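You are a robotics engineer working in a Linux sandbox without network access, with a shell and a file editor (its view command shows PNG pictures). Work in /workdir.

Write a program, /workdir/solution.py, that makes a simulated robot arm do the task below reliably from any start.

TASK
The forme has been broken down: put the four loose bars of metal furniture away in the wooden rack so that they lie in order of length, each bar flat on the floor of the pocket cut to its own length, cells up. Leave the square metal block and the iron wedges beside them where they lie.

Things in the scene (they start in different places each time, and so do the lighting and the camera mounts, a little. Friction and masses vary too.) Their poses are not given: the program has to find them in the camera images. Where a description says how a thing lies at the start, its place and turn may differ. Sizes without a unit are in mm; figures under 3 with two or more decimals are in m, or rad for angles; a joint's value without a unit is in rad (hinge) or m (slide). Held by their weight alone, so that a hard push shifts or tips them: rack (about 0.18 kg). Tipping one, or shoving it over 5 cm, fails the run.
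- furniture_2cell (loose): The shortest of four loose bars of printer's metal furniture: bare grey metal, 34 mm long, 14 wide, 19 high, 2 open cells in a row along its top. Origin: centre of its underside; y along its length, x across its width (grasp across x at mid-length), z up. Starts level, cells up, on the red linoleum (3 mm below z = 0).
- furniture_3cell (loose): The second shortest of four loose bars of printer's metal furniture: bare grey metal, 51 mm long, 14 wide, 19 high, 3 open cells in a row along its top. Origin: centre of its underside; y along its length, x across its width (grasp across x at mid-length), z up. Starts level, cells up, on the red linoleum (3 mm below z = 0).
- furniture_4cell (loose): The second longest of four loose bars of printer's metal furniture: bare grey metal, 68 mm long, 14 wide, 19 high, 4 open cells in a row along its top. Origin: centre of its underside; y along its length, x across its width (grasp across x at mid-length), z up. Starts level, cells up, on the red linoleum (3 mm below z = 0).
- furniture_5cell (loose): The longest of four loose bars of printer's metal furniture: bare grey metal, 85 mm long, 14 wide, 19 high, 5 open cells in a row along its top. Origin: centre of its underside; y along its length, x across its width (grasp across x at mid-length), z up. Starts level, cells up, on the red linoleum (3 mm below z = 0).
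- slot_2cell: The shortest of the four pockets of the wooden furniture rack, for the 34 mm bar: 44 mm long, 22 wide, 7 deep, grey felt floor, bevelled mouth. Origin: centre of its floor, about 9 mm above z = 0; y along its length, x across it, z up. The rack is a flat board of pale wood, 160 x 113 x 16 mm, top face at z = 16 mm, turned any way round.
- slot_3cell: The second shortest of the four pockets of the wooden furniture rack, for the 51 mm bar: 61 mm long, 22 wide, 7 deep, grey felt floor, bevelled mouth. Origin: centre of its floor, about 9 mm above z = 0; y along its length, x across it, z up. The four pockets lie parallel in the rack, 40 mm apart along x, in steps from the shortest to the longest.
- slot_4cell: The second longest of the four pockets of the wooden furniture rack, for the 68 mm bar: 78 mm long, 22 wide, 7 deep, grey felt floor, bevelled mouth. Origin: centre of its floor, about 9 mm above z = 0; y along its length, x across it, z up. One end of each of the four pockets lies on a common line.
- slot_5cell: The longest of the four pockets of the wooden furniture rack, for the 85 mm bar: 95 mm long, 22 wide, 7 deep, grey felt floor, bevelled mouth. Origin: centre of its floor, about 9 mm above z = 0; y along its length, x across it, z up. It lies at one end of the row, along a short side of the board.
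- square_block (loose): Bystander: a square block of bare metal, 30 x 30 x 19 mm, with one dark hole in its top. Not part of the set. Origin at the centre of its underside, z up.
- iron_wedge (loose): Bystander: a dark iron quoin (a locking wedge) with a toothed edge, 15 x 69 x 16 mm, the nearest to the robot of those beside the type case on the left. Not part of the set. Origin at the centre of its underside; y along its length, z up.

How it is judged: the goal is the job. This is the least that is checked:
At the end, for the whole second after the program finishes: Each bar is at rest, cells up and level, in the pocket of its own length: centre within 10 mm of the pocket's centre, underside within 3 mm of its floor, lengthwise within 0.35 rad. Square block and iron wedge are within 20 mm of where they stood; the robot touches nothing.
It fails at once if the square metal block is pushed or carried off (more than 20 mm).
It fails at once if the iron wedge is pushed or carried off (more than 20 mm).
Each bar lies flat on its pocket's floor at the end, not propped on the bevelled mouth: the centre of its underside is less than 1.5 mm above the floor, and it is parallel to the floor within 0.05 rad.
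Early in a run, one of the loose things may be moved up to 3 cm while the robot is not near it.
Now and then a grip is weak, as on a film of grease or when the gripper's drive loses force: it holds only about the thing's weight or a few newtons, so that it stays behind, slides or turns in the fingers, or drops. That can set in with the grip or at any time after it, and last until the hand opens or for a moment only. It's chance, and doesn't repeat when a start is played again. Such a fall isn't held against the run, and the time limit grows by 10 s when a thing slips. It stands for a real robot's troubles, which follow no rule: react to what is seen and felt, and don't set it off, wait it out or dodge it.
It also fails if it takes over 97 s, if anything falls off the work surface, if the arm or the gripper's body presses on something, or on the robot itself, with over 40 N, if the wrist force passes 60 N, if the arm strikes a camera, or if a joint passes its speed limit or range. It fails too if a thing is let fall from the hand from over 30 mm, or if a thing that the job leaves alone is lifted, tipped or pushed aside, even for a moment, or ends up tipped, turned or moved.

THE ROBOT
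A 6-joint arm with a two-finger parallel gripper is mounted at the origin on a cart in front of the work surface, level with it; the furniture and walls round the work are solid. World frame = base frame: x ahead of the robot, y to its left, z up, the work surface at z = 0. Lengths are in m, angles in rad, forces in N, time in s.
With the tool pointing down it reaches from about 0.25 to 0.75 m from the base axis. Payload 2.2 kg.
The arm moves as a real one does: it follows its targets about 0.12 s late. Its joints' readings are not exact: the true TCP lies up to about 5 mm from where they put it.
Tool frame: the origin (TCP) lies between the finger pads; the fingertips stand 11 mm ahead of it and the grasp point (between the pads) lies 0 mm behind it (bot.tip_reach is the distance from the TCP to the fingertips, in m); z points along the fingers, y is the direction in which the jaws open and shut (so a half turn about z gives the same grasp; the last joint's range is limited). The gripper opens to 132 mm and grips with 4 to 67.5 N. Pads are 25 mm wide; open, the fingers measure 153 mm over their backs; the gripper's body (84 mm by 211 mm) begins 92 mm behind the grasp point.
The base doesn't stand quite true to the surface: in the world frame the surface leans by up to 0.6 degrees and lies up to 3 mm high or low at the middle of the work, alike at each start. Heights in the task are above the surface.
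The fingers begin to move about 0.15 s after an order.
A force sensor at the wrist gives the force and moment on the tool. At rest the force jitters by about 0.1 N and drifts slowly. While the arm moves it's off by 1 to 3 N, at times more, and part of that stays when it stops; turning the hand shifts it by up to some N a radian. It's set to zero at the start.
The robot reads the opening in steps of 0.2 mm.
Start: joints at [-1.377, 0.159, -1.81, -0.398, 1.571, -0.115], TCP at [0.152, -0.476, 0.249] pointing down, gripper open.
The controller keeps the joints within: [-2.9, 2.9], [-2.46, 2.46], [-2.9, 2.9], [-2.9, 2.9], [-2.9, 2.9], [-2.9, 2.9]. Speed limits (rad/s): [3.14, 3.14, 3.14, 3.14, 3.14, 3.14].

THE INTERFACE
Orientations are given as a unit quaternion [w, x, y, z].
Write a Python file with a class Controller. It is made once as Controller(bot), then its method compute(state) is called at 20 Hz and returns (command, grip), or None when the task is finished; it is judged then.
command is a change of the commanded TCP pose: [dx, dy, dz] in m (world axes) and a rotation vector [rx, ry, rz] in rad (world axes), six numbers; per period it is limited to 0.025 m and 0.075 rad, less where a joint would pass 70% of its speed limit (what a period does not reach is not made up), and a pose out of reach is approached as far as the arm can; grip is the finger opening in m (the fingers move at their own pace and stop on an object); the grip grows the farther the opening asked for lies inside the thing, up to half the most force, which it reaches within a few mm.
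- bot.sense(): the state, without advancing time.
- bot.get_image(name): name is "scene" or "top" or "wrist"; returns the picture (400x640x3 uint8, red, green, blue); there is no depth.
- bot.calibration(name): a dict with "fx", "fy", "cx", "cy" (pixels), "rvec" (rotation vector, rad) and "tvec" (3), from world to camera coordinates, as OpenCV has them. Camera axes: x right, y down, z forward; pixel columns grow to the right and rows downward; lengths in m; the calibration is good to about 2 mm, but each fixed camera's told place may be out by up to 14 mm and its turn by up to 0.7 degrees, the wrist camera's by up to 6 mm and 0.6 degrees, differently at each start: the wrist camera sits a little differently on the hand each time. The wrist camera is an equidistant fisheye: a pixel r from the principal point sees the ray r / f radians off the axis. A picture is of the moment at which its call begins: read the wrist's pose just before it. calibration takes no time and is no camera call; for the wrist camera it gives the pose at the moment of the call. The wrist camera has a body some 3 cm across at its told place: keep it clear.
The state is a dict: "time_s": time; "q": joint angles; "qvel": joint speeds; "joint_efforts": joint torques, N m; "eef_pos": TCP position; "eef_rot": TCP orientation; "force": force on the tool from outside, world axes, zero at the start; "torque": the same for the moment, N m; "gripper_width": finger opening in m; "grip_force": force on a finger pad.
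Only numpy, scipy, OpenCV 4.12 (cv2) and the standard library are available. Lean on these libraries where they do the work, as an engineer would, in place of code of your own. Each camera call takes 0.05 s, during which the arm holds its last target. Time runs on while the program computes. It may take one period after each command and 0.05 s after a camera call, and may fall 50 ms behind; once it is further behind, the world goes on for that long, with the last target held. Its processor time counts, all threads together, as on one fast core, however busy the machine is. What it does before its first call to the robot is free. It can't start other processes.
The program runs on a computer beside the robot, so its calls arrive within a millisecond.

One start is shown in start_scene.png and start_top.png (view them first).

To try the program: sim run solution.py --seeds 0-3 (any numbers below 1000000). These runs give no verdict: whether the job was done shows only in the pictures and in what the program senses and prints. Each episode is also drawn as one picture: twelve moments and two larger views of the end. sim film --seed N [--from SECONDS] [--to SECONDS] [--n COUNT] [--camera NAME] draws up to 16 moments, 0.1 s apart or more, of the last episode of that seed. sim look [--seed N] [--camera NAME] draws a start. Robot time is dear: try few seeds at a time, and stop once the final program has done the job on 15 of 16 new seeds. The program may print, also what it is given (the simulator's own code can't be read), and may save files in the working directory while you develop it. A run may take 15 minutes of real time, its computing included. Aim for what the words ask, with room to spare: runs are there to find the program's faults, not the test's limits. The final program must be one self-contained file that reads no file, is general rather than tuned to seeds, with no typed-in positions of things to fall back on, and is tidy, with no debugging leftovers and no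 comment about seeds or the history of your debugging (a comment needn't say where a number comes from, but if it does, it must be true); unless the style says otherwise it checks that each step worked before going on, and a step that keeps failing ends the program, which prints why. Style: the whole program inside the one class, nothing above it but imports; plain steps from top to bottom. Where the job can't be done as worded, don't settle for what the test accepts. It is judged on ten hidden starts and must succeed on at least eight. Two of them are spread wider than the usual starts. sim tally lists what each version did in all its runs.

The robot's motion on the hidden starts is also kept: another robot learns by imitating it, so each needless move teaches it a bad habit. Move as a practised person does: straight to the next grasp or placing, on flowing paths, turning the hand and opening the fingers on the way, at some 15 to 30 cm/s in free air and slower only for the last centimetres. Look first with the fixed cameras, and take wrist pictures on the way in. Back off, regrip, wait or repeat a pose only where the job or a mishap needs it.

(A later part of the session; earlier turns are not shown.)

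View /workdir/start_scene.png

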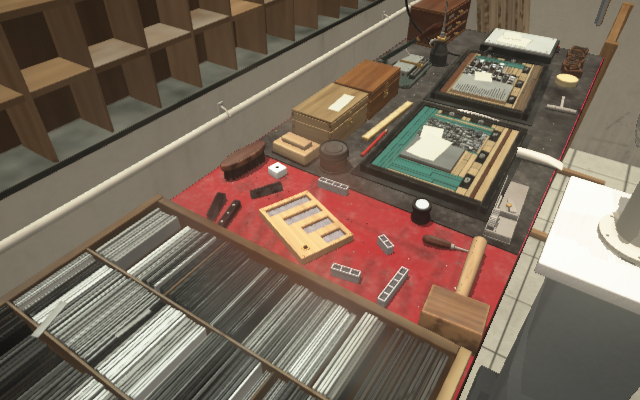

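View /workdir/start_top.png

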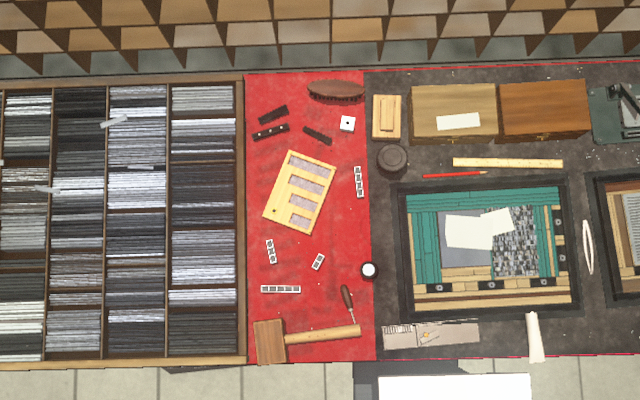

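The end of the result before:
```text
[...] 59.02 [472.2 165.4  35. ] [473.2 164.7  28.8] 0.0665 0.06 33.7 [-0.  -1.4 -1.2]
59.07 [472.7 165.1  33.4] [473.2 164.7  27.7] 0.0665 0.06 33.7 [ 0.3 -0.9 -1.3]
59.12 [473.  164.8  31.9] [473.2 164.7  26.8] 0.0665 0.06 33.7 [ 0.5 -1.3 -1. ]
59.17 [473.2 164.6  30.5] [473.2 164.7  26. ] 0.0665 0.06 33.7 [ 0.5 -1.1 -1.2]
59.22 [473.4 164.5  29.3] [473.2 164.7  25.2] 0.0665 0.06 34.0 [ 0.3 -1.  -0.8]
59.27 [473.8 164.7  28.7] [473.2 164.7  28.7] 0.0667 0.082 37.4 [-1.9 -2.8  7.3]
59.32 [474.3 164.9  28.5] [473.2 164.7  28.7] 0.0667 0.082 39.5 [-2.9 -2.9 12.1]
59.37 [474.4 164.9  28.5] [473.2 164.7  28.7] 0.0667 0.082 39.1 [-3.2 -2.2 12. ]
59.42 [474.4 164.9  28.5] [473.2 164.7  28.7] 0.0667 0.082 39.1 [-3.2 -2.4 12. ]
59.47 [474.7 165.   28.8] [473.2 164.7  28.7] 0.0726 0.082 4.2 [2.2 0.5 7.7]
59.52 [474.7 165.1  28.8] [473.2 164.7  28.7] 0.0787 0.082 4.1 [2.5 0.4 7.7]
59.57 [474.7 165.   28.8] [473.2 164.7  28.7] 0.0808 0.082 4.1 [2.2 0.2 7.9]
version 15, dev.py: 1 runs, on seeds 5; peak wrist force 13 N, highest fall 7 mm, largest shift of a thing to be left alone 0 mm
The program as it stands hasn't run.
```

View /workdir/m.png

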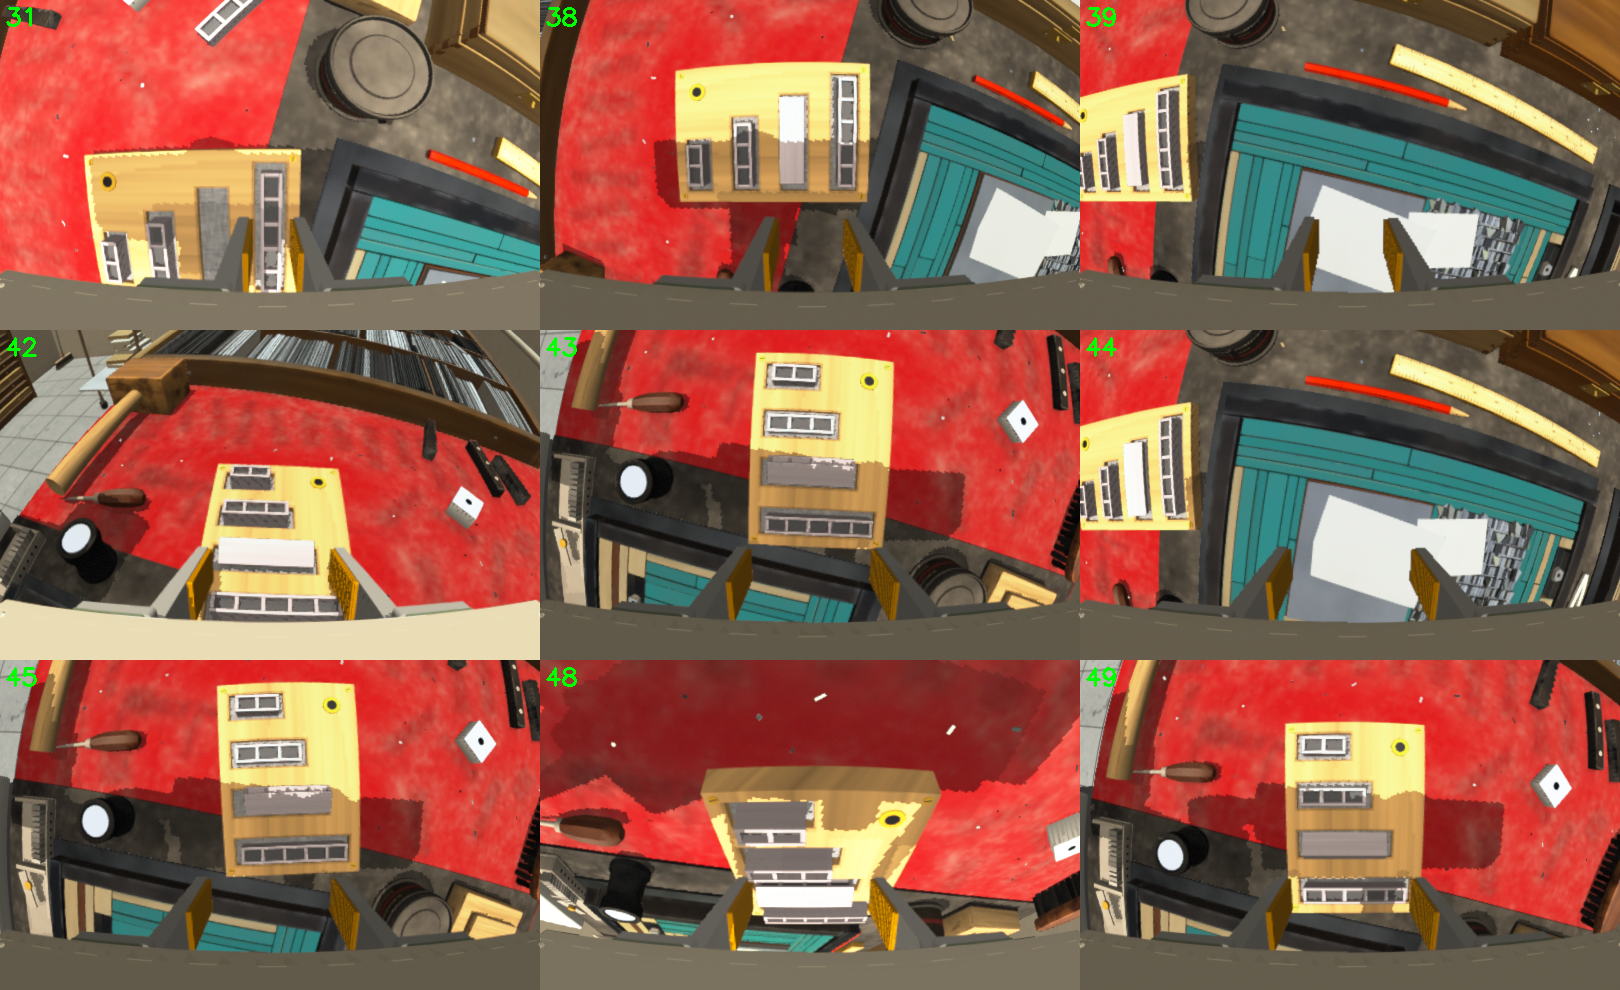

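```bash
cd /workdir && cat -n solution.py | sed -n 1,430p
```

```bash
cd /workdir && cat -n solution.py | sed -n '431,$p'
```

```text
     1	from collections import deque
     2	from copy import deepcopy
     3	from itertools import combinations, permutations, product
     4	from types import SimpleNamespace
     5	
     6	import cv2
     7	import numpy as np
     8	from numpy.linalg import inv, norm
     9	from scipy.optimize import least_squares
    10	from scipy.spatial.transform import Rotation
    11	
    12	
    13	class Controller:
    14	    """Puts four bars of printer's furniture into the pockets of their rack.
    15	
    16	    The top camera gives the rough layout. The wrist camera, calibrated on the finger pads,
    17	    measures the bars and the rack on the way in, by fitting the edges of box models.
    18	    Poses are 4x4 matrices. A thing's frame is at the middle of its box: x along the bar
    19	    or along the pockets, z up. Steps that take time are generators of commands.
    20	    """
    21	
    22	    # The things.
    23	    CELL, BAR_WIDTH, BAR_HEIGHT = 0.017, 0.014, 0.019
    24	    LIES = [(BAR_WIDTH, BAR_HEIGHT, (0, np.pi)), (BAR_HEIGHT, BAR_WIDTH, (-np.pi / 2, np.pi / 2))]  # with their rolls
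    25	    RACK_SIZE, POCKET_DEPTH = (0.113, 0.160, 0.016), 0.007
    26	    LINOLEUM_Z = -0.003
    27	    SLOPE = -0.009          # of the surface along x, as the base stands to it
    28	    MAX_X = 0.736           # the gripper's body stays short of this, clear of the wall shelf
    29	    # The hand.
    30	    PAD_SIZE, PAD_MIDDLE_Z = (0.0227, 0.0027, 0.0594), -0.0197
    31	    FINGER_WIDTH, FINGER_THICKNESS = 0.025, 0.012
    32	    BODY = np.array([(x, side * y, z) for side in (-1, 1) for x, y, z in  # top corners, cameras
    33	                     [(0.025, 0.106, -0.21), (-0.025, 0.106, -0.21), (0.097, 0.02, -0.19), (-0.06, 0.03, -0.15)]])
    34	    TIP_HEIGHT = 0.010      # of the fingertips above the underside of a held bar
    35	    PLAY = 0.007            # between an open finger and the bar
    36	    TRAVEL_HEIGHT = 0.048   # of the TCP above the rack
    37	    LEAN_TO_TAKE, LEAN_TO_LAY = np.radians([25, 48])  # either side of upright, to turn a bar over
    38	    # The motion.
    39	    BEAT = 0.025            # the path is laid out in half control periods
    40	    SPEED, CLIMB, EASE, CREEP, TURN = 0.27, 0.14, 0.055, 0.016, 1.25
    41	    EFFORT = (1.9, 1.9, 1)  # tilting the hand asks more of the joints than swivelling it
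    42	    REACH = (0.29, 0.72)
    43	    DRIFT = 0.0013          # the hand runs this far outward while it sinks and lands
    44	    SMOOTHING = np.hanning(20)[1:-1]
    45	    ATTEMPTS = 6
    46	    # How far a fit may move a pose: x, y, z and the turns about them.
    47	    LEVEL = (0.01, 0.01, 0.005, 0, 0, 0.1)
    48	    FLAT = (0.005, 0.005, 0, 0, 0, 0.05)
    49	    IN_HAND = (0.004, 0.004, 0.002, 0.01, 0.02, 0.01)
    50	    PROPPED = (0.01, 0.01, 0.01, 0.2, 0.2, 0.2)
    51	    # Half turns.
    52	    DOWN, REVERSED = np.diag([1., -1, -1, 1]), np.diag([-1., -1, 1, 1])
    53	
    54	    class Mishap(Exception):
    55	        """A step did not work."""
    56	
    57	    def __init__(self, bot):
    58	        cv2.setNumThreads(1)
    59	        self.bot = bot
    60	        self.bars = [self.make_bar(cells) for cells in (5, 4, 3, 2)]
    61	        self.rack, self.block = self.make_rack(), self.make_block()
    62	        self.held = self.picked_at = None
    63	        self.steps = self.job()
    64	
    65	    def compute(self, state):
    66	        self.state, self.hand = state, self.hand_pose(state)
    67	        try:
    68	            return next(self.steps, None)
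    69	        except self.Mishap as reason:
    70	            print(f"Giving up: {reason}.")
    71	            return None
    72	
    73	    # ------------------------------------------------------------------ the job
    74	
    75	    def job(self):
    76	        self.command, self.grip = self.hand, self.state["gripper_width"]
    77	        self.halt(self.hand)
    78	        self.read_layout()
    79	        self.calibrate_wrist()
    80	        order = min(permutations(self.bars), key=self.route_time)
    81	        while todo := [bar for bar in order if not bar.placed]:
    82	            bar = todo[0]
    83	            try:
    84	                if bar.lost:
    85	                    yield from self.find_again(bar)
    86	                if not bar.placed and not self.held:
    87	                    yield from self.pick(bar)
    88	                if self.held:
    89	                    yield from self.place(bar)
    90	                if all(other.placed for other in self.bars):
    91	                    yield from self.withdraw()
    92	            except self.Mishap as reason:
    93	                self.report(bar, reason)
    94	                yield from self.recover(bar)
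    95	            if bar.failures >= self.ATTEMPTS:
    96	                yield from self.withdraw()
    97	                raise self.Mishap(f"the {bar.name} went wrong {bar.failures} times")
    98	        print("All four bars lie in their pockets.")
    99	
   100	    def read_layout(self):
   101	        """Find the linoleum, and on it the rack, the block and the bars, with the top camera."""
   102	        view = self.look("top")
   103	        rgb, _, points = self.flatten(view, self.pose((0.5, 0, 0)), (0.35, 0.8), 0.005)
   104	        red = cv2.morphologyEx(np.uint8(self.is_red(rgb)), cv2.MORPH_OPEN, np.ones((5, 5))) > 0
   105	        if not red.any():
   106	            raise self.Mishap("the top camera does not show the linoleum")
   107	        low, high = points[red].min(0), points[red].max(0)
   108	        middle, reach = (low + high)[:2] / 2, (high - low)[:2] / 2
   109	        # Each thing found is painted out, so that a long bar's end cannot pass for a short bar.
   110	        rest = deepcopy(view)
   111	        for thing in (self.rack, self.block, *self.bars):
   112	            floor, colour = (0, self.woodiness) if thing is self.rack else (self.LINOLEUM_Z, self.metal)
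   113	            guesses = self.search(rest, thing, (*middle, floor + thing.size[2] / 2), reach, colour)
   114	            if not guesses:
   115	                raise self.Mishap(f"the top camera does not show the {thing.name}")
   116	            thing.pose = guesses[0]
   117	            outline = self.outline(view, thing.pose, self.corners(thing.size + 0.004))
   118	            cv2.fillConvexPoly(rest.image, outline, rgb[red].mean(0).tolist())
   119	        for bar in self.bars:
   120	            self.find_room(deepcopy(view), bar)
   121	
   122	    def calibrate_wrist(self):
   123	        """Measure where the wrist camera really sits, from how it sees the finger pads."""
   124	        y = (self.state["gripper_width"] + self.PAD_SIZE[1]) / 2
   125	        pads = SimpleNamespace(size=np.array(self.PAD_SIZE), recesses=[], colour=self.ochre,
   126	                               boxes=[(0, side * y, self.PAD_MIDDLE_Z) for side in (-1, 1)])
   127	        for _ in range(self.ATTEMPTS):
   128	            view = self.look("wrist")
   129	            fit = self.fit([view], pads, view.hand, [0.004] * 3 + [0.006] * 3, (18, 10, 4, 2, 2))
   130	            if fit.outline > 0.7:
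   131	                self.mount = view.from_world @ fit.pose
   132	                return
   133	        raise self.Mishap("the wrist camera does not show the finger pads")
   134	
   135	    def route_time(self, order):
   136	        stops = np.array([self.hand] + [pose for bar in order for pose in (bar.pose, self.seat(bar))])
   137	        ways = norm(np.diff(stops[:, :2, 3], axis=0), axis=1)
   138	        turns = np.arccos(np.minimum(abs(np.sum(stops[1:, :2, 0] * stops[:-1, :2, 0], 1)), 1))
   139	        return np.maximum(ways / self.SPEED, turns / self.TURN).sum()
   140	
   141	    def pick(self, bar):
   142	        # One picture from above is no match for the close study that a fallen bar has just had.
   143	        fallen = self.over_rack(bar.pose) and bar.failures or not np.isclose(bar.pose[2, 2], 1)
   144	
   145	        def watch(view):
   146	            if not any(other.placed for other in self.bars):
   147	                self.track(view, self.rack)
   148	            seen = self.track(view, bar)
   149	            if seen and self.hand[2, 3] > self.travel_z() - 0.01:
   150	                self.find_room(view, bar)
   151	                self.plan_grasp(bar)
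   152	            return seen
   153	
   154	        def aim():
   155	            grasp = self.levelled(bar.pose) @ bar.grasp
   156	            if self.hand[2, 3] > self.travel_z() - 0.02 or self.near(grasp, 0.03):
   157	                self.grip = bar.opening
   158	            return grasp
   159	
   160	        self.plan_grasp(bar)
   161	        yield from self.move(aim, None if fallen else watch)
   162	        for _ in range(self.ATTEMPTS):
   163	            self.grip = bar.span - 0.008
   164	            firm = yield from self.wait(lambda: self.state["grip_force"] > 15 and self.holds(bar), 0.6)
   165	            if firm:
   166	                self.held, self.picked_at = bar, self.hand
   167	                bar.in_hand = self.squared(inv(self.hand) @ bar.pose)
   168	                return
   169	            missed = not self.holds(bar)
   170	            yield from self.open(bar.opening)
   171	            if missed:
   172	                raise self.Mishap("the fingers did not close on its faces")
   173	            self.report(bar, "the grip was weak")
   174	        raise self.Mishap("the grip stays weak")
   175	
   176	    def place(self, bar):
   177	        def watch(view):
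   178	            self.measure_held(view, bar)
   179	            seen = self.track(view, self.rack)
   180	            # If the hand hides the rack even from above the pocket, the last measurement stands.
   181	            return self.rack.measured if seen is None and self.near(self.seat(bar), 0.04) else seen
   182	
   183	        def aim():
   184	            goals = [self.seat(bar) @ way @ bar.lie @ inv(bar.in_hand) for way in (np.eye(4), self.REVERSED)]
   185	            goal = goals[np.argmin(self.awkwardness(np.array(goals)))]
   186	            tips = self.apply(goal, self.corners((self.FINGER_WIDTH, bar.span, 0)) + (0, 0, self.bot.tip_reach))
   187	            inward = -self.DRIFT * goal[:2, 3] / norm(goal[:2, 3])
   188	            return self.pose((*inward, max(self.rack_top() - tips[:, 2].min(), 0))) @ goal
   189	
   190	        yield from self.move(aim, watch, touch=True)
   191	        yield from self.open(bar.span + 2 * self.PLAY)
   192	        bar.pose, self.picked_at = self.hand @ bar.in_hand, None
   193	        if bar.lie[2, 2] < 0.7:
   194	            raise self.Mishap("it needs another turn")
   195	        bar.placed = True
   196	        self.check_placed(self.look_from_wrist(), [bar])
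   197	
   198	    def withdraw(self):
   199	        """Lift the hand clear and make sure of what lies in the rack."""
   200	        view = yield from self.look_from([self.levelled(self.lead) @ self.pose((-0.04, 0, 0))])
   201	        self.check_placed(view, self.bars)
   202	
   203	    # ------------------------------------------------------------------ mishaps
   204	
   205	    def report(self, bar, trouble):
   206	        print(f"{self.state['time_s']:.1f} s, {bar.name}: {trouble}.")
   207	
   208	    def recover(self, bar):
   209	        """Count a failure. A held bar gets one more try, then goes back; others must be sought."""
   210	        bar.failures += 1
   211	        if self.held and bar.failures > 1:
   212	            yield from self.move(lambda: self.picked_at, touch=True)
   213	            yield from self.open(bar.opening)
   214	        if not self.held:
   215	            left_behind = self.picked_at is not None and self.near(self.picked_at, 0.005)
   216	            bar.lost, self.picked_at = not left_behind, None
   217	
   218	    def find_again(self, bar):
   219	        """Look for a bar from above and, unless it plainly stands level, from its side too."""
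   220	        above = self.levelled(self.lead)
   221	        above[:3, 3] = bar.pose[:3, 3]
   222	        views = [(yield from self.look_from([above @ self.pose((-0.06, 0, 0))]))]
   223	        for thing in [self.rack] + [other for other in self.bars if not other.placed and not other.lost]:
   224	            self.track(views[0], thing)
   225	        if self.seen_seated(views[0], bar):
   226	            bar.lost, bar.placed = False, True
   227	            return
   228	        found = self.identify(views, bar)
   229	        if found.pose[2, 2] < np.cos(0.1) or found.score < 2.3:
   230	            level = self.levelled(found.pose)
   231	            sides = [side for side in (-1, 1) if not self.over_rack(level @ self.pose((0, side * 0.024, 0)))]
   232	            views.append((yield from self.look_from([
   233	                level @ self.pose((0, side * 0.2, 0)) @ way @ self.pose((-0.06, 0, 0))
   234	                for side in sides or (-1, 1) for way in (np.eye(4), self.REVERSED)])))
   235	            # The rack ties the two pictures together more exactly than the arm's joints do.
   236	            for view in views:
   237	                fit = self.fit([view], self.rack, self.rack.pose, self.LEVEL)
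   238	                if self.convincing(view, self.rack, fit) and self.over_rack(level):
   239	                    view.from_world = view.from_world @ fit.pose @ inv(self.rack.pose)
   240	            found = self.identify(views, bar)
   241	        if found.score < 1.1:
   242	            raise self.Mishap("it is not to be seen where it was lost")
   243	        bar.pose = self.levelled(found.pose) if found.pose[2, 2] > np.cos(0.1) else found.pose
   244	        bar.lost, bar.crowded, bar.placed = False, False, self.is_seated(bar, bar.pose)
   245	        self.find_room(views[0], bar)
   246	
   247	    def look_from(self, places):
   248	        """Take a wrist picture from above the handiest of some places."""
   249	        goals = np.array(places) @ self.DOWN
   250	        goals[:, 2, 3] = self.travel_z() + 0.01
   251	        radii = norm(goals[:, :2, 3], axis=1)
   252	        reached = np.clip(radii, *self.REACH)
   253	        goals[:, :2, 3] *= (reached / radii)[:, None]
   254	        goal = goals[np.argmin(self.awkwardness(goals) + 30 * (abs(radii - reached) + self.overreach(goals)))]
   255	        yield from self.move(lambda: goal)
   256	        return self.look_from_wrist()
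   257	
   258	    def identify(self, views, bar):
   259	        """The pose that best explains the pictures, however the bar may have tumbled."""
   260	        others = [(self.seat(other) if other.placed else other.pose, other.size + 0.006)
   261	                  for other in self.bars if other is not bar and not other.lost]
   262	        pockets = [(self.seat(other) @ self.pose((0, 0, -0.007)), (other.size[0] + 0.012, 0.024, 0.005))
   263	                   for other in self.bars]
   264	        occupied = self.covered(views[0], others)
   265	        greys = [self.is_grey(view.image) & (view.clear > 0) for view in views]
   266	        strays = [grey & ~self.covered(view, others + pockets) for view, grey in zip(views, greys)]
   267	
   268	        def judged(fit, size, pose, handicap=0):
   269	            """A good fit is grey all over, partly where nothing else is, and has cells where they show."""
   270	            shapes = [self.covered(view, [(fit.pose, size)]) for view in views]
   271	            grey, stray = ([np.sum(mask[shape]) / max(shape.sum(), 1) for mask, shape in zip(masks, shapes)]
   272	                           for masks in (greys, strays))
   273	            contrasts = [self.cell_contrast(view, bar, pose) for view in views if self.faces(view, pose)]
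   274	            cells = np.interp(max(contrasts), (0, 0.4), (-0.4, 0.6)) if contrasts else 0
   275	            taken = np.sum(shapes[0] & occupied) > 0.7 * shapes[0].sum()
   276	            as_before = 0.05 * pose[:3, 2] @ bar.pose[:3, 2] - 6 * max(norm((pose - bar.pose)[:2, 3]) - 0.02, 0)
   277	            return SimpleNamespace(pose=pose, score=fit.outline + 0.5 * fit.ends + 3 * (np.mean(grey) - 1)
   278	                                   + min(4 * max(stray), 1) + cells + as_before - 2 * taken - handicap)
   279	
   280	        # Lying flat, a bar is known by its bright upper face; propped up, by its whole outline.
   281	        flat = []
   282	        for place, (width, height, rolls) in product(self.resting_places(views[0], bar), self.LIES):
   283	            face = SimpleNamespace(size=np.array([bar.size[0], width, 0]), colour=self.sheen,
   284	                                   boxes=bar.boxes, recesses=[])
   285	            fit = self.fit(views, face, place @ self.pose((0, 0, height)), self.FLAT, (5, 3, 2))
   286	            flat += [judged(fit, face.size, fit.pose @ self.pose((0, 0, -height / 2), (roll, 0, 0))) for roll in rolls]
   287	        flat.sort(key=lambda candidate: -candidate.score)
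   288	        fits = [self.fit(views, bar, self.levelled(candidate.pose) @ self.pose(turn=(roll, 0, 0)), self.PROPPED, (9, 5, 2))
   289	                for candidate in flat[:4] for roll in np.radians([0, -35, 35, -90, 90])]
   290	        propped = [judged(fit, bar.size, fit.pose, 0.2) for fit in fits
   291	                   if -0.010 < fit.pose[2, 3] - self.rack_top() < 0.024]
   292	        return max(flat + propped, key=lambda candidate: candidate.score)
   293	
   294	    def resting_places(self, view, bar):
   295	        """Level poses for the underside of a fallen bar: on the table, on the rack, in a pocket."""
   296	        places = []
   297	        for on_rack, floor in enumerate((self.floor_z(bar.pose), self.rack_top())):
   298	            guesses = self.search(view, bar, (*bar.pose[:2, 3], floor + 0.007), (0.12, 0.12), count=10)
   299	            places += [self.pose((0, 0, -0.007)) @ guess for guess in guesses if self.over_rack(guess) == on_rack][:4]
   300	        for other in self.bars:
   301	            slack = (other.size[0] - bar.size[0]) / 2
   302	            if not other.placed:
   303	                places += [self.seat(other) @ self.pose((x, 0, -self.BAR_HEIGHT / 2))
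   304	                           for x in np.arange(-slack, slack + 0.001, self.CELL / 2)]
   305	        return places
   306	
   307	    # ------------------------------------------------------------------ grasps and goals
   308	
   309	    def seat(self, bar):
   310	        """The pose of a bar that lies in the middle of its pocket."""
   311	        return self.rack.pose @ bar.in_rack
   312	
   313	    def rack_top(self):
   314	        return self.rack.pose[2, 3] + self.RACK_SIZE[2] / 2
   315	
   316	    def floor_z(self, pose):
   317	        """The height of the linoleum under a pose, as the rack's height implies it."""
   318	        return self.rack_top() - self.RACK_SIZE[2] - 0.0005 + self.SLOPE * (pose - self.rack.pose)[0, 3]
   319	
   320	    def travel_z(self):
   321	        return self.rack_top() + self.TRAVEL_HEIGHT
   322	
   323	    def over_rack(self, pose):
   324	        return np.all(abs((inv(self.rack.pose) @ pose)[:2, 3]) < self.rack.size[:2] / 2)
   325	
   326	    def plan_grasp(self, bar):
   327	        """Choose the grasp, in the bar's levelled frame, and how the bar is to lie at release.
   328	
   329	        The plain grasp is upright and across the middle. Near the wall shelf or a neighbour the
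   330	        hand may lean, grip off the middle or take the bar by its ends. A tumbled bar is taken by
   331	        its ends with the hand leaning to the cells' side, and laid with it leaning the other way;
   332	        if there is no room to lean, it is first laid in its pocket as it is.
   333	        """
   334	        level = self.levelled(bar.pose)
   335	        cells = (inv(level) @ bar.pose)[:3, 2]
   336	        tumbled = cells[2] < 0.7
   337	        leans = np.array([-1, 0, 1]) * self.LEAN_TO_TAKE if tumbled else np.linspace(-0.3, 0.3, 13)
   338	        by_ends, x, y, play, flip, lean, cant = np.array([
   339	            (*way, *attitude) for way in bar.room if way[0] or not tumbled
   340	            for attitude in product((0, np.pi), leans, [0] if way[0] else [-0.1, -0.04, 0, 0.04, 0.1])]).T
   341	        grasps = np.tile(np.eye(4), (len(x), 1, 1))
   342	        grasps[:, :3, :3] = Rotation.from_euler("ZYX", np.c_[by_ends * np.pi / 2 + flip, lean, cant + np.pi]).as_matrix()
   343	        dip = abs(np.sin(lean)) * self.FINGER_WIDTH / 2
   344	        if tumbled:
   345	            z = 0.003 + dip - (abs(cells[2]) * self.BAR_HEIGHT + abs(cells[1]) * self.BAR_WIDTH) / 2
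   346	        else:
   347	            z = self.TIP_HEIGHT + dip / 2 - self.BAR_HEIGHT / 2 + x * bar.pose[2, 0]
   348	        grasps[:, :3, 3] = np.c_[x, y, z] - self.bot.tip_reach * grasps[:, :3, 2]
   349	        spans = np.where(by_ends, *bar.size[:2])
   350	        openings = spans + 2 * np.clip(play, 0.0025, self.PLAY)
   351	        lift = self.lift_to_clear(level @ grasps, openings)
   352	        grasps[:, 2, 3] += lift
   353	
   354	        side = -np.sign(grasps[:, 1, 2]) * (lean != 0)
   355	        if tumbled:
   356	            best_y = side * np.interp(z + lift, (0.002, 0.006), (0.005, -0.003))
   357	            costs = (lean == 0) + 40 * abs(y - best_y) + 100 * (side * cells[1] < -0.4)
   358	        else:
   359	            costs = abs(lean) + 0.5 * by_ends + 12 * abs(x) + 30 * abs(y)
   360	        best = np.argmin(costs + 4 * abs(cant) + 150 * np.maximum(0.003 - play, 0) + 150 * lift
   361	                         + 200 * self.overreach(level @ grasps) + 0.2 * self.awkwardness(level @ grasps))
   362	        bar.grasp, bar.span, bar.opening = grasps[best], spans[best], openings[best]
   363	        turn_over = self.pose(turn=(side[best] * (self.LEAN_TO_TAKE + self.LEAN_TO_LAY), 0, 0))
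   364	        bar.lie = turn_over @ self.pose(turn=(np.arctan2(-cells[1], cells[2]), 0, 0)) if tumbled else np.eye(4)
   365	
   366	    def lift_to_clear(self, hands, openings):
   367	        """How far hand poses must be raised to keep the fingers off the rack and the bars in it."""
   368	        edges = np.array([(x * self.FINGER_WIDTH / 2, y, self.bot.tip_reach - z, 1)
   369	                          for x, y, z in product((-1, 0, 1), (-1, -0.5, 0.5, 1), (0, 0.012))])
   370	        fingers = np.tile(edges, (len(hands), 1, 1))
   371	        fingers[..., 1] *= openings[:, None] / 2 + self.FINGER_THICKNESS
   372	        lift = np.zeros(len(hands))
   373	        for pose, size in [(self.rack.pose, self.rack.size)] + [(self.seat(bar), bar.size + (0.004, 0.008, 0))
   374	                                                                for bar in self.bars if bar.placed]:
   375	            x, y, z, _ = np.moveaxis(inv(pose) @ hands @ fingers.swapaxes(1, 2), 1, 0)
   376	            above = (abs(x) < size[0] / 2 + 0.001) & (abs(y) < size[1] / 2 + 0.001)
   377	            lift = np.maximum(lift, np.max(above * (size[2] / 2 + 0.001 - z), 1))
   378	        return lift
   379	
   380	    def overreach(self, poses):
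   381	        """How far the gripper's body would go past its limit, for one hand pose or many."""
   382	        return np.maximum((poses[..., 0, :3] @ self.BODY.T).max(-1) + poses[..., 0, 3] - self.MAX_X, 0)
   383	
   384	    def awkwardness(self, goals):
   385	        """Cost of hand poses: the turn to get there, the last joint's twist, a lean to the base."""
   386	        outward = goals[:, :2, 3] / norm(goals[:, :2, 3], axis=1, keepdims=True)
   387	        heading = goals[:, :2, 0] / norm(goals[:, :2, 0], axis=1, keepdims=True)
   388	        twist = np.arccos(np.clip(np.sum(outward * heading, 1), -1, 1))
   389	        inward = np.sum(outward * goals[:, :2, 2], 1)
   390	        turn = norm(self.turn_between(self.lead, goals), axis=1)
   391	        return turn + 0.15 * twist + 10 * np.maximum(twist - 2.2, 0) + 40 * np.maximum(inward - 0.3, 0)
   392	
   393	    def holds(self, bar):
   394	        return abs(self.state["gripper_width"] - bar.span) < 0.0025
   395	
   396	    def squared(self, in_hand):
   397	        """A bar's pose in the hand once the jaws have centred it and lie flat on its faces."""
   398	        face = np.argmax(abs(in_hand[1, :3]))
   399	        turn = Rotation.align_vectors([(0, np.sign(in_hand[1, face]), 0)], [in_hand[:3, face]])[0]
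   400	        in_hand[:3, :3] = turn.as_matrix() @ in_hand[:3, :3]
   401	        in_hand[1, 3] = 0
   402	        return in_hand
   403	
   404	    def find_room(self, view, bar):
   405	        """List the ways to grip a bar: by its ends or not, x and y off its middle, the fingers' play."""
   406	        floor = self.levelled(bar.pose) @ self.pose((0, 0, -self.BAR_HEIGHT / 2))
   407	        self.hide(view, bar.pose, self.corners(bar.size + 0.004))
   408	        rgb, clear, points = self.flatten(view, floor, (0.08, 0.045), 0.001)
   409	        bar.crowded = np.where(clear, ~self.is_red(rgb), bar.crowded)
   410	        if self.over_rack(floor) or bar.crowded[clear].sum() > 0.85 * clear.sum():
   411	            bar.crowded[:] = False  # off the linoleum, colour says nothing about obstacles
   412	        solid = cv2.morphologyEx(np.uint8(bar.crowded), cv2.MORPH_OPEN, np.ones((7, 7)))
   413	        x, y, _ = self.apply(inv(floor), points[solid > 0]).T
   414	
   415	        def play(sideways, outward, span):
   416	            gap = abs(outward[abs(sideways) < self.FINGER_WIDTH / 2 + 0.004]).min(initial=1) - span / 2
   417	            return (gap - self.FINGER_THICKNESS) / 2
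   418	
   419	        shifts = np.linspace(-1, 1, 9) * (bar.size[0] / 2 - 0.002)
   420	        bar.room = [(False, shift, 0, play(x - shift, y, bar.size[1])) for shift in shifts]
   421	        bar.room += [(True, 0, shift, play(y - shift, x, bar.size[0])) for shift in np.linspace(-0.009, 0.009, 7)]
   422	
   423	    # ------------------------------------------------------------------ motion
   424	
   425	    def move(self, aim, watch=None, touch=False):
   426	        """Go up, across and down to the pose aim() in one sweep.
   427	
   428	        watch(view) gets wrist pictures on the way, and the hand only goes right down once it
   429	        has reported the target from close by. With touch, the move creeps on until contact.
   430	        """
```

```text
   431	        goal = aim()
   432	        sighted, look, idle, waits = watch is None, False, 0, 0
   433	        looked_from = min(0.36, 1.3 * norm(goal[:3, 3] - self.hand[:3, 3]))
   434	        forces = deque([self.state["force"]] * 8, maxlen=8)
   435	        deadline = self.state["time_s"] + 10
   436	        while self.state["time_s"] < deadline:
   437	            distance, looked = norm(goal[:3, 3] - self.hand[:3, 3]), look
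   438	            if looked:
   439	                seen = watch(self.look_from_wrist())
   440	                sighted = sighted if seen is None else seen and distance < 0.125
   441	                if not sighted and waits > 2:
   442	                    raise self.Mishap("the wrist camera does not show the target")
   443	            goal, idle = aim(), 0 if looked else idle + 1
   444	            waiting = not sighted and self.near(goal, 0.04) and idle > 2
   445	            look = bool(watch and (0.025 < distance < 0.57 * looked_from or waiting))
   446	            if look:
   447	                looked_from, waits = distance, waits + waiting
   448	            # The arm holds its target during a picture; the steps before and after make up for it.
   449	            for _ in range(2 + looked + look):
   450	                there = self.steer(goal, sighted, touch)
   451	            yield from self.send()
   452	
   453	            forces.append(self.state["force"])
   454	            push = forces[-1] - np.mean(list(forces)[:5], axis=0)
   455	            height = self.hand[2, 3] - goal[2, 3]
   456	            landing = self.near(goal, 0.005) and -0.008 < height < (0.012 if touch else 0.003)
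   457	            if landing and push[2] > (2.5 if touch and height < 0.005 else 5):
   458	                self.halt(self.pose((0, 0, self.hand[2, 3] - self.command[2, 3])) @ self.command)
   459	                return
   460	            if norm(push) > 9 and norm(forces[-1]) > 7:
   461	                self.halt(self.hand)
   462	                self.lead = self.stepped(self.hand, 0.008 * push / norm(push), (0, 0, 0))
   463	                yield from self.wait(lambda: np.allclose(self.hand, self.lead, atol=0.002), 0.7)
   464	                raise self.Mishap("the hand met something")
   465	            if np.allclose(self.command, self.lead, atol=2e-4):
   466	                still = norm(self.state["qvel"]) < 0.01
   467	                if there and (still or np.allclose(self.hand, self.lead, atol=0.002)):
   468	                    return
   469	                if still and idle > 12:
   470	                    # The arm has stopped short of the command: send the difference again.
   471	                    self.command, idle = self.hand, 0
   472	        raise self.Mishap("the hand did not get there")
   473	
   474	    def steer(self, goal, sighted, touch):
   475	        """Advance the lead pose, which the command trails smoothly, by a beat. True on arrival."""
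   476	        goal = self.pose((-self.overreach(goal), 0, 0)) @ goal
   477	        across, turn, z = goal[:2, 3] - self.lead[:2, 3], self.turn_between(self.lead, goal), self.lead[2, 3]
   478	        beats = max(1, norm(across) / self.SPEED / self.BEAT, norm(turn * self.EFFORT) / self.TURN / self.BEAT)
   479	        cruise, final = max(self.travel_z(), goal[2, 3]), goal[2, 3] - 0.007 * touch
   480	        high = z > self.travel_z() - 0.016
   481	        if beats > (5 if high else 2):
   482	            wanted = np.clip(z, cruise, cruise + 0.35 * norm(across))
   483	        elif not sighted:
   484	            wanted = cruise - 0.008
   485	        else:
   486	            # Sink only as fast as the real hand closes in on the line down to the goal.
   487	            astray = norm((goal - self.hand)[:2, 3]) + 0.04 * norm(self.turn_between(self.hand, goal))
   488	            funnel = goal[2, 3] + np.interp(astray, (0.003, 0.006, 0.025, 0.12), (-0.007, 0.008, 0.018, 0.03))
   489	            easing = min(goal[2, 3] + 0.018, z - self.EASE * self.BEAT)
   490	            creep = min(goal[2, 3] + 0.002, z - self.CREEP * self.BEAT) if touch else final
   491	            wanted = max(final, creep, easing, min(z, funnel))
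   492	        share = 1 / beats if high or beats <= 2 else 0
   493	        rise = np.clip(wanted - z, -self.CLIMB * self.BEAT, self.CLIMB * self.BEAT)
   494	        self.lead = self.stepped(self.lead, (*share * across, rise), share * turn)
   495	        self.lead[0, 3] -= self.overreach(self.lead)
   496	        self.trail.append(self.lead)
   497	        return beats == 1 and sighted and np.isclose(self.lead[2, 3], final)
   498	
   499	    def send(self):
   500	        """Send one command, then feel whether the held bar is still there."""
   501	        smooth = np.average(self.trail, axis=0, weights=self.SMOOTHING)
   502	        shift, turn = smooth[:3, 3] - self.command[:3, 3], self.turn_between(self.command, smooth)
   503	        # Stay within what the arm does in one period, or the rest of the step would be lost.
   504	        effort = norm(turn * self.EFFORT) + norm(shift) / norm(smooth[:2, 3])
   505	        step = np.r_[shift, turn] / max(1, norm(shift) / 0.022, norm(turn) / 0.074, effort / 0.105)
   506	        self.command = self.stepped(self.command, step[:3], step[3:])
   507	        yield step, self.grip
   508	        if self.held and self.state["gripper_width"] < self.held.span - 0.004:
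   509	            bar, self.held = self.held, None
   510	            if not self.near(self.picked_at, 0.005):
   511	                bar.pose = self.hand @ bar.in_hand
   512	            raise self.Mishap("it slipped from the fingers")
   513	
   514	    def halt(self, pose):
   515	        self.lead = pose
   516	        self.trail = deque([self.lead] * len(self.SMOOTHING), maxlen=len(self.SMOOTHING))
   517	
   518	    def wait(self, done, seconds):
   519	        for _ in range(round(seconds / self.BEAT / 2)):
   520	            self.trail.extend([self.lead] * 2)
   521	            yield from self.send()
   522	            if done():
   523	                return True
   524	        return False
   525	
   526	    def open(self, width):
   527	        self.held, self.grip = None, width
   528	        if not (yield from self.wait(lambda: self.state["gripper_width"] > width - 0.003, 1.5)):
   529	            raise self.Mishap("the fingers did not open")
   530	
   531	    def near(self, pose, distance):
   532	        return norm(pose[:2, 3] - self.hand[:2, 3]) < distance
   533	
   534	    # ------------------------------------------------------------------ keeping track of things
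   535	
   536	    def track(self, view, thing):
   537	        """Update a thing's pose from a wrist picture, searching round about if it has moved.
   538	
   539	        True if it is seen, False if it is missing, None if its place is out of sight.
   540	        """
   541	        fit = self.fit([view], thing, thing.pose, self.LEVEL)
   542	        if not self.convincing(view, thing, fit):
   543	            hidden = fit.visible < 0.33 if thing is self.rack else fit.visible < 0.65 or fit.end_hidden
   544	            if hidden or not self.faces(view, thing.pose):
   545	                return None
   546	            guesses = self.search(view, thing, thing.pose[:3, 3], (0.066, 0.066))
   547	            fits = (self.fit([view], thing, guess, self.LEVEL) for guess in guesses)
   548	            fit = next((fit for fit in fits if self.convincing(view, thing, fit)), None)
   549	            if fit is None:
   550	                return False
   551	            thing.crowded = False
   552	        z = self.floor_z(fit.pose) + self.BAR_HEIGHT / 2
   553	        if thing is not self.rack and self.rack.measured and abs(fit.pose[2, 3] - z) < 0.007:
   554	            # A small bar's height is uncertain; the big rack on the same surface steadies it.
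   555	            fit.pose[2, 3] += 0.6 * (z - fit.pose[2, 3])
   556	            fit = self.fit([view], thing, fit.pose, self.FLAT)
   557	        things = [self.rack, *self.bars]
   558	        if not any(other.measured for other in things):
   559	            # The top camera's error is much the same for everything.
   560	            correction = self.pose(fit.pose[:3, 3] - thing.pose[:3, 3])
   561	            for other in things:
   562	                other.pose = correction @ other.pose
   563	        thing.pose, thing.measured = fit.pose, True
   564	        return True
   565	
   566	    def convincing(self, view, thing, fit):
   567	        unmoved = thing.measured and norm((fit.pose - thing.pose)[:3, 3]) < 0.005
   568	        if thing is self.rack:
   569	            enough = fit.visible > 0.33 or unmoved and fit.visible > 0.2 and fit.outline > 0.9
   570	            return enough and fit.outline > 0.7 and fit.recesses > 0.35 and fit.pose[:2, 0] @ thing.pose[:2, 0] > 0
   571	        return (fit.visible > 0.65 and fit.outline > 0.55 and (unmoved or fit.ends > 0.2)
   572	                and fit.recesses > 0.5 and not self.runs_on(view, thing, fit.pose))
   573	
   574	    def measure_held(self, view, bar):
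   575	        """See how the bar lies in the fingers, in case it has slid or turned."""
   576	        fit = self.fit([view], bar, view.hand @ bar.in_hand, self.IN_HAND, (5, 3, 2))
   577	        if fit.recesses > 0.6:
   578	            in_hand = self.squared(inv(view.hand) @ fit.pose)
   579	            if norm(self.turn_between(bar.in_hand, in_hand)) > 0.1:
   580	                bar.in_hand = in_hand
   581	            elif norm(in_hand[:3, 3] - bar.in_hand[:3, 3]) > 0.004:
   582	                bar.in_hand[:3, 3] = in_hand[:3, 3]
   583	        self.hide(view, view.hand @ bar.in_hand, self.corners(bar.size + 0.002))
   584	
   585	    def check_placed(self, view, bars):
   586	        """Put bars back on the list whose pocket is in plain view and does not show them seated."""
   587	        self.track(view, self.rack)
   588	        for bar in bars:
   589	            if bar.placed and self.seen_seated(view, bar) is False:
   590	                self.report(bar, "it is not seated")
   591	                bar.pose, bar.placed, bar.lost, bar.failures = self.seat(bar), False, True, bar.failures + 1
   592	
   593	    def seen_seated(self, view, bar):
   594	        """Whether a bar's cells show it within its pocket's floor. None if it is out of sight."""
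   595	        if not self.faces(view, self.seat(bar), 0.7):
   596	            return None
   597	        fits = [self.fit([view], bar.cells, self.seat(bar) @ self.pose((x, y, 0)), self.FLAT, (4, 2))
   598	                for x, y in product((-0.002, 0.002), (-0.0015, 0.0015))]
   599	        fit = max(fits, key=lambda fit: fit.recesses)
   600	        if fit.visible < 0.8:
   601	            return None
   602	        return bool(fit.recesses > 0.55 and fit.ends > 0.25 and self.is_seated(bar, fit.pose))
   603	
   604	    def is_seated(self, bar, pose):
   605	        corners = self.apply(inv(self.seat(bar)) @ pose, self.corners(bar.size))
   606	        return pose[2, 2] > 0.9 and np.all(abs(corners) < bar.size / 2 + (0.0055, 0.0045, 0.004))
   607	
   608	    # ------------------------------------------------------------------ models
   609	
   610	    def make_bar(self, cells):
   611	        """A bar is a bright box with a row of dark, shallow recesses."""
   612	        length, wall, rib = cells * self.CELL, 0.0024, 0.0028
   613	        ribs = np.arange(1, cells) * self.CELL - length / 2
   614	        spans = zip([wall - length / 2, *ribs + rib / 2], [*ribs - rib / 2, length / 2 - wall])
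   615	        seat_z = self.RACK_SIZE[2] / 2 - self.POCKET_DEPTH + self.BAR_HEIGHT / 2
   616	        bar = self.make_thing(
   617	            name=f"{cells}-cell bar", size=np.array([length, self.BAR_WIDTH, self.BAR_HEIGHT]),
   618	            recesses=[((a + b) / 2, 0, b - a, self.BAR_WIDTH - 2 * wall) for a, b in spans],
   619	            lip=0, depth=0.003, colour=self.sheen, grain=0.002, yaws=np.radians(range(0, 180, 5)),
   620	            in_rack=self.pose(((cells - 5) * self.CELL / 2, (3.5 - cells) * 0.040, seat_z)),
   621	            crowded=False, placed=False, lost=False, failures=0)
   622	        # On grey felt a bar has no outline to speak of.
   623	        bar.cells = SimpleNamespace(**{**vars(bar), "boxes": []})
   624	        return bar
   625	
   626	    def make_rack(self):
   627	        return self.make_thing(
   628	            name="rack", size=np.array(self.RACK_SIZE),
   629	            recesses=[(*bar.in_rack[:2, 3], bar.size[0] + 0.010, 0.022) for bar in self.bars],
   630	            lip=0.002, depth=self.POCKET_DEPTH, colour=self.woodiness, grain=0.004,
   631	            yaws=np.radians(range(0, 360, 4)))
   632	
   633	    def make_block(self):
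   634	        return self.make_thing(name="square block", size=np.array([0.030, 0.030, 0.019]), recesses=[],
   635	                               grain=0.002, yaws=np.radians(range(0, 90, 10)))
   636	
   637	    def make_thing(self, **fields):
   638	        """Add search templates that weigh a thing's top against its recesses and surroundings."""
   639	        thing = SimpleNamespace(boxes=[(0, 0, 0)], measured=False, templates=[], **fields)
   640	        band = 0.005
   641	        radius = int(norm(thing.size[:2] / 2 + band) / thing.grain) + 1
   642	        y, x = np.mgrid[-radius:radius + 1, -radius:radius + 1] * thing.grain
   643	        for yaw in thing.yaws:
   644	            local = np.dstack([x, y]) @ self.pose(turn=(0, 0, yaw))[:2, :2]
   645	
   646	            def area(middle, size):
   647	                inside = (np.array(size) / 2 - abs(local - middle)) / thing.grain
   648	                return np.clip(inside + 0.5, 0, 1).prod(-1)
   649	
   650	            whole = area(0, thing.size[:2])
   651	            hollow = sum(area(recess[:2], recess[2:]) for recess in thing.recesses)
   652	            parts = [(0.5, whole), (-0.5, area(0, thing.size[:2] + (0, 2 * band)) - whole),
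   653	                     (0.5, whole - area(0, thing.size[:2] - (2 * band, 0))),
   654	                     (-0.5, area(0, thing.size[:2] + (2 * band, 0)) - whole)]
   655	            if thing.recesses:
   656	                parts += [(1.3, whole - hollow), (-1.3, hollow)]
   657	            thing.templates.append(np.float32(sum(weight * part / part.sum() for weight, part in parts)))
   658	        return thing
   659	
   660	    @staticmethod
   661	    def edges(thing, eye):
   662	        """Points on the outline and the recess edges as seen from eye, in the thing's frame.
   663	
   664	        Returns the points, their edges' directions, the directions away from the thing's
   665	        material, and which of the points belong to recesses.
   666	        """
   667	        half, axes, lines = thing.size / 2, np.eye(3), []
   668	        for box, (i, j), a, b in product(thing.boxes, combinations(range(3), 2), (-1, 1), (-1, 1)):
   669	            if (a * (eye - box)[i] > half[i]) != (b * (eye - box)[j] > half[j]):
   670	                out = a * axes[i] + b * axes[j]
   671	                lines.append((box + out * half, axes[3 - i - j], half[3 - i - j], out, False))
   672	        for (x, y, *size), i, side in product(thing.recesses, (0, 1), (-1, 1)):
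   673	            middle = (x, y, half[2]) + side * axes[i] * size[i] / 2
   674	            if eye[2] > 0.45 * norm(eye):
   675	                # A near wall hides the floor's edge behind its lip.
   676	                middle[2] -= thing.lip if side * (eye - middle)[i] > 0 else thing.depth
   677	                lines.append((middle, axes[1 - i], size[1 - i] / 2, -side * axes[i], True))
   678	        spacing = max(0.002, thing.size[1] / 30)
   679	        samples = [(middle + t * max(reach - 0.0015, 0) * along, along, out, inner)
   680	                   for middle, along, reach, out, inner in lines
   681	                   for t in np.linspace(-1, 1, int(2 * reach / spacing))]
   682	        return map(np.array, zip(*samples))
   683	
   684	    # ------------------------------------------------------------------ pictures
   685	
   686	    def look(self, camera):
   687	        hand, told = self.hand_pose(self.bot.sense()), self.bot.calibration(camera)
   688	        image = np.float32(self.bot.get_image(camera))
   689	        return SimpleNamespace(
   690	            image=image, clear=np.ones(image.shape[:2], np.uint8), hand=hand, fisheye=camera == "wrist",
   691	            lens=np.array([[told["fx"], 0, told["cx"]], [0, told["fy"], told["cy"]], [0, 0, 1]]),
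   692	            from_world=self.pose(np.ravel(told["tvec"]), told["rvec"]))
   693	
   694	    def look_from_wrist(self):
   695	        """A wrist picture with the measured camera pose, the gripper masked out."""
   696	        view = self.look("wrist")
   697	        view.from_world = self.mount @ inv(view.hand)
   698	        half = self.state["gripper_width"] / 2
   699	        profile = [(-0.001, 0.012), (0.012, 0.012), (-0.001, -0.08), (0.021, -0.08)]
   700	        for side in (-1, 1):
   701	            self.hide(view, view.hand, [(x, side * (half + y), z) for x in (-0.014, 0.014) for y, z in profile])
   702	        brim = self.project(view, self.apply(view.hand, [(0.023, y, -0.092) for y in np.linspace(-0.25, 0.25, 21)]))
   703	        rows, columns = view.clear.shape
   704	        cv2.fillPoly(view.clear, [np.int32([(0, rows), *brim, (columns, rows)])], 0)
   705	        return view
   706	
   707	    def project(self, view, points):
   708	        rays = self.apply(view.from_world, points)
   709	        flat = rays[:, :2] / np.maximum(rays[:, 2:], 1e-3)
   710	        if view.fisheye:
   711	            return cv2.fisheye.distortPoints(flat[None], view.lens, np.zeros(4))[0]
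   712	        return flat @ view.lens[:2, :2] + view.lens[:2, 2]
   713	
   714	    def outline(self, view, pose, points):
   715	        return cv2.convexHull(np.int32(self.project(view, self.apply(pose, points)).round()))
   716	
   717	    def covered(self, view, boxes):
   718	        """The pixels that boxes, each a pose and a size, take up in a picture."""
   719	        mask = np.zeros_like(view.clear)
   720	        for pose, size in boxes:
   721	            cv2.fillConvexPoly(mask, self.outline(view, pose, self.corners(size)), 1)
   722	        return mask > 0
   723	
   724	    @staticmethod
   725	    def faces(view, pose, steepness=0.45):
   726	        """Whether the camera stands high enough over a thing to look into its recesses."""
   727	        eye = inv(view.from_world @ pose)[:3, 3]
   728	        return eye[2] > steepness * norm(eye)
   729	
   730	    def hide(self, view, pose, points):
   731	        cv2.fillConvexPoly(view.clear, self.outline(view, pose, points), 0)
   732	
   733	    @staticmethod
   734	    def sample(view, pixels):
   735	        """The colours at a grid of pixels, and which of them are in plain view."""
   736	        pixels = np.float32(pixels)
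   737	        return (cv2.remap(view.image, pixels, None, cv2.INTER_LINEAR),
   738	                cv2.remap(view.clear, pixels, None, cv2.INTER_NEAREST) > 0)
   739	
   740	    def flatten(self, view, plane, reach, grain):
   741	        """Resample a picture on the x-y plane of a pose: colours, visibility, world points."""
   742	        columns, rows = (round(r / grain) for r in reach)
   743	        y, x = np.mgrid[-rows:rows + 1, -columns:columns + 1] * grain
   744	        points = self.apply(plane, np.dstack([x, y, 0 * x]))
   745	        pixels = self.project(view, points.reshape(-1, 3)).reshape(*x.shape, 2)
   746	        return *self.sample(view, pixels), points
   747	
   748	    def search(self, view, thing, middle, reach, colour=None, count=4):
   749	        """The likeliest level poses of a thing within reach of a point, best first."""
   750	        radius, top = len(thing.templates[0]) // 2, np.array([0, 0, thing.size[2] / 2])
   751	        reach = np.add(reach, radius * thing.grain)
   752	        rgb, clear, points = self.flatten(view, self.pose(middle + top), reach, thing.grain)
   753	        patch = (colour or thing.colour)(rgb)
   754	        patch[~clear] = (patch.min() + patch.max()) / 2
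   755	        scores = np.array([cv2.matchTemplate(patch, template, cv2.TM_CCORR) for template in thing.templates])
   756	        best, guesses = scores.max(0), []
   757	        while len(guesses) < count and best.max() > 0.2:
   758	            column, row = cv2.minMaxLoc(best)[3]
   759	            yaw = thing.yaws[scores[:, row, column].argmax()]
   760	            guesses.append(self.pose(points[row + radius, column + radius] - top, (0, 0, yaw)))
   761	            cv2.circle(best, (column, row), 6, 0, -1)
   762	        return guesses
   763	
   764	    def match_edges(self, view, thing, pose, reach):
   765	        """For each visible model edge point, find the picture's edge within reach pixels."""
   766	        points, along, out, inner = self.edges(thing, inv(view.from_world @ pose)[:3, 3])
   767	        pixels, ahead, outside = (self.project(view, self.apply(pose, points + 1e-4 * direction))
   768	                                  for direction in (0, along, out))
   769	        normals = (ahead - pixels) @ [[0, 1], [-1, 0]]
   770	        normals /= np.copysign(norm(normals, axis=1) + 1e-12, np.sum(normals * (outside - pixels), 1))[:, None]
   771	        offsets = np.arange(-2 * reach - 3, 2 * reach + 4) / 2
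   772	        rgb, clear = self.sample(view, pixels[:, None] + offsets[:, None] * normals[:, None])
   773	        value = thing.colour(rgb)
   774	        drop = (value[:, 1:-5] + value[:, 2:-4] - value[:, 4:-2] - value[:, 5:-1]) / 2 * clear[:, 3:-3]
   775	        best = np.argmax(drop * (1 - 0.5 * (offsets[3:-3] / reach) ** 2), 1)
   776	        # The way the two sides' colours mix places the edge to a fraction of a pixel.
   777	        rows = np.arange(len(best))
   778	        blend = rgb[rows[:, None], best[:, None] + np.arange(7)] - rgb[rows, best + 6][:, None]
   779	        share = np.sum(blend * blend[:, :1], 2) / (np.sum(blend[:, :1] ** 2, 2) + 1)
   780	        shift = offsets[best] + (np.clip(share, 0, 1).sum(1) - 0.5) / 2
   781	        visible = clear[:, len(offsets) // 2]
   782	        ends = [side * points[:, 0] > thing.size[0] / 2 - 0.013 for side in (-1, 1)]
   783	        return SimpleNamespace(view=view, points=points, pixels=pixels + shift[:, None] * normals, normals=normals,
   784	                               flags=np.array([visible, visible & (drop[rows, best] > 0.2), inner, *ends]))
   785	
   786	    def fit(self, views, thing, guess, give, reaches=(7, 4, 2)):
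   787	        """Fit a thing's edges to pictures. Gives the pose and the shares of edges that agree."""
   788	        freedoms = np.diag(give)[np.flatnonzero(give)]
   789	        level = self.levelled(guess)
   790	        attitude = inv(level) @ guess
   791	
   792	        def moved(x):
   793	            return level @ self.pose(*(x @ freedoms).reshape(2, 3)) @ attitude
   794	
   795	        def misses(x):
   796	            pose = moved(x)
   797	            return np.concatenate([
   798	                np.sum((self.project(m.view, self.apply(pose, m.points)) - m.pixels) * m.normals, 1)
   799	                for m in matches])
   800	
   801	        def residuals(x, scale):
   802	            return np.concatenate([scale * np.arcsinh(misses(x)[found] / scale), x])
   803	
   804	        solution = np.zeros(len(freedoms))
   805	        for reach in reaches:
   806	            matches = [self.match_edges(view, thing, moved(solution), reach) for view in views]
   807	            visible, found, inner, *ends = np.hstack([m.flags for m in matches])
   808	            solution = least_squares(residuals, solution, args=(reach / 8,), method="lm",
   809	                                     x_scale=1.0, xtol=1e-3, ftol=1e-3).x
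   810	        good = found & (abs(misses(solution)) < 1)
   811	        end_hidden = min(visible[end].mean() for end in ends) < 0.3
   812	        outline, recesses, *ends = (good[part].sum() / max(visible[part].sum(), 1) for part in (~inner, inner, *ends))
   813	        return SimpleNamespace(pose=moved(solution), visible=visible.mean(), outline=outline, ends=min(ends),
   814	                               end_hidden=end_hidden, recesses=recesses)
   815	
   816	    def cell_contrast(self, view, bar, pose):
   817	        """How much darker the places of a bar's cells are than the ribs between them."""
   818	        places = np.arange(self.CELL / 2, bar.size[0] - 0.001, self.CELL / 2) - bar.size[0] / 2
   819	        points = [(x, 0.002 * pose[2, 1], self.BAR_HEIGHT / 2) for x in places]
   820	        sheen = self.sheen(self.sample(view, self.project(view, self.apply(pose, points))[None])[0])[0]
   821	        return np.median(sheen[1::2] - np.maximum(sheen[:-1:2], sheen[2::2]))
   822	
   823	    def runs_on(self, view, bar, pose):
   824	        """Whether the row of cells goes on beyond either end, so that the bar is a longer one."""
   825	        return any(self.fit([view], bar.cells, pose @ self.pose((x, 0, 0)), self.FLAT, (2,)).ends > 0.4
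   826	                   for x in (-self.CELL, self.CELL))
   827	
   828	    # ------------------------------------------------------------------ colours, alike in light and shade
   829	
   830	    @staticmethod
   831	    def is_red(rgb):
   832	        red, green, blue = np.moveaxis(rgb, -1, 0)
   833	        return (red > 1.45 * green) & (green - blue < 0.25 * (red - green))
   834	
   835	    @staticmethod
   836	    def is_grey(rgb):
   837	        red, green, blue = np.moveaxis(rgb, -1, 0)
   838	        return (red < 1.35 * green) & (green - blue < 27) & (blue > 40)
   839	
   840	    @staticmethod
   841	    def woodiness(rgb):
   842	        return np.log(np.maximum(rgb[..., 1] - rgb[..., 2], 0) + 15)
   843	
   844	    @staticmethod
   845	    def ochre(rgb):
   846	        return 3 * np.clip((rgb[..., 1] - rgb[..., 2]) / (rgb[..., 1] + 1), 0.4, 0.8)
   847	
   848	    @staticmethod
   849	    def metal(rgb):
   850	        """Positive on lit metal, nought on dark iron, negative on the linoleum."""
   851	        grey = np.clip((rgb.min(-1) / (rgb.max(-1) + 5) - 0.5) / 0.2, 0, 1)
   852	        red = np.clip((rgb[..., 0] - rgb[..., 1] - 30) / 50, 0, 1)
   853	        return grey * np.interp(rgb[..., 2], (45, 95, 255), (0, 0.9, 1.4)).astype(np.float32) - red
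   854	
   855	    @staticmethod
   856	    def sheen(rgb):
   857	        """High for bright, colourless metal."""
   858	        return np.log(rgb[..., 2] + 10) + 1.5 * rgb.min(-1) / (rgb.max(-1) + 5)
   859	
   860	    # ------------------------------------------------------------------ geometry
   861	
   862	    @staticmethod
   863	    def pose(position=(0, 0, 0), turn=(0, 0, 0)):
   864	        matrix = np.eye(4)
   865	        matrix[:3, :3], matrix[:3, 3] = cv2.Rodrigues(np.array(turn, float))[0], position
   866	        return matrix
   867	
   868	    def hand_pose(self, state):
   869	        return self.pose(state["eef_pos"], Rotation.from_quat(np.roll(state["eef_rot"], -1)).as_rotvec())
   870	
   871	    def levelled(self, pose):
   872	        return self.pose(pose[:3, 3], (0, 0, np.arctan2(pose[1, 0], pose[0, 0])))
   873	
   874	    def stepped(self, pose, shift, turn):
   875	        result = self.pose(turn=turn) @ pose
   876	        result[:3, 3] = pose[:3, 3] + shift
   877	        return result
   878	
   879	    @staticmethod
   880	    def turn_between(start, end):
   881	        return Rotation.from_matrix(end[..., :3, :3] @ start[:3, :3].T).as_rotvec()
   882	
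   883	    @staticmethod
   884	    def apply(pose, points):
   885	        return np.asarray(points) @ pose[:3, :3].T + pose[:3, 3]
   886	
   887	    @staticmethod
   888	    def corners(size):
   889	        return np.array(list(product((-0.5, 0.5), repeat=3))) * size
```

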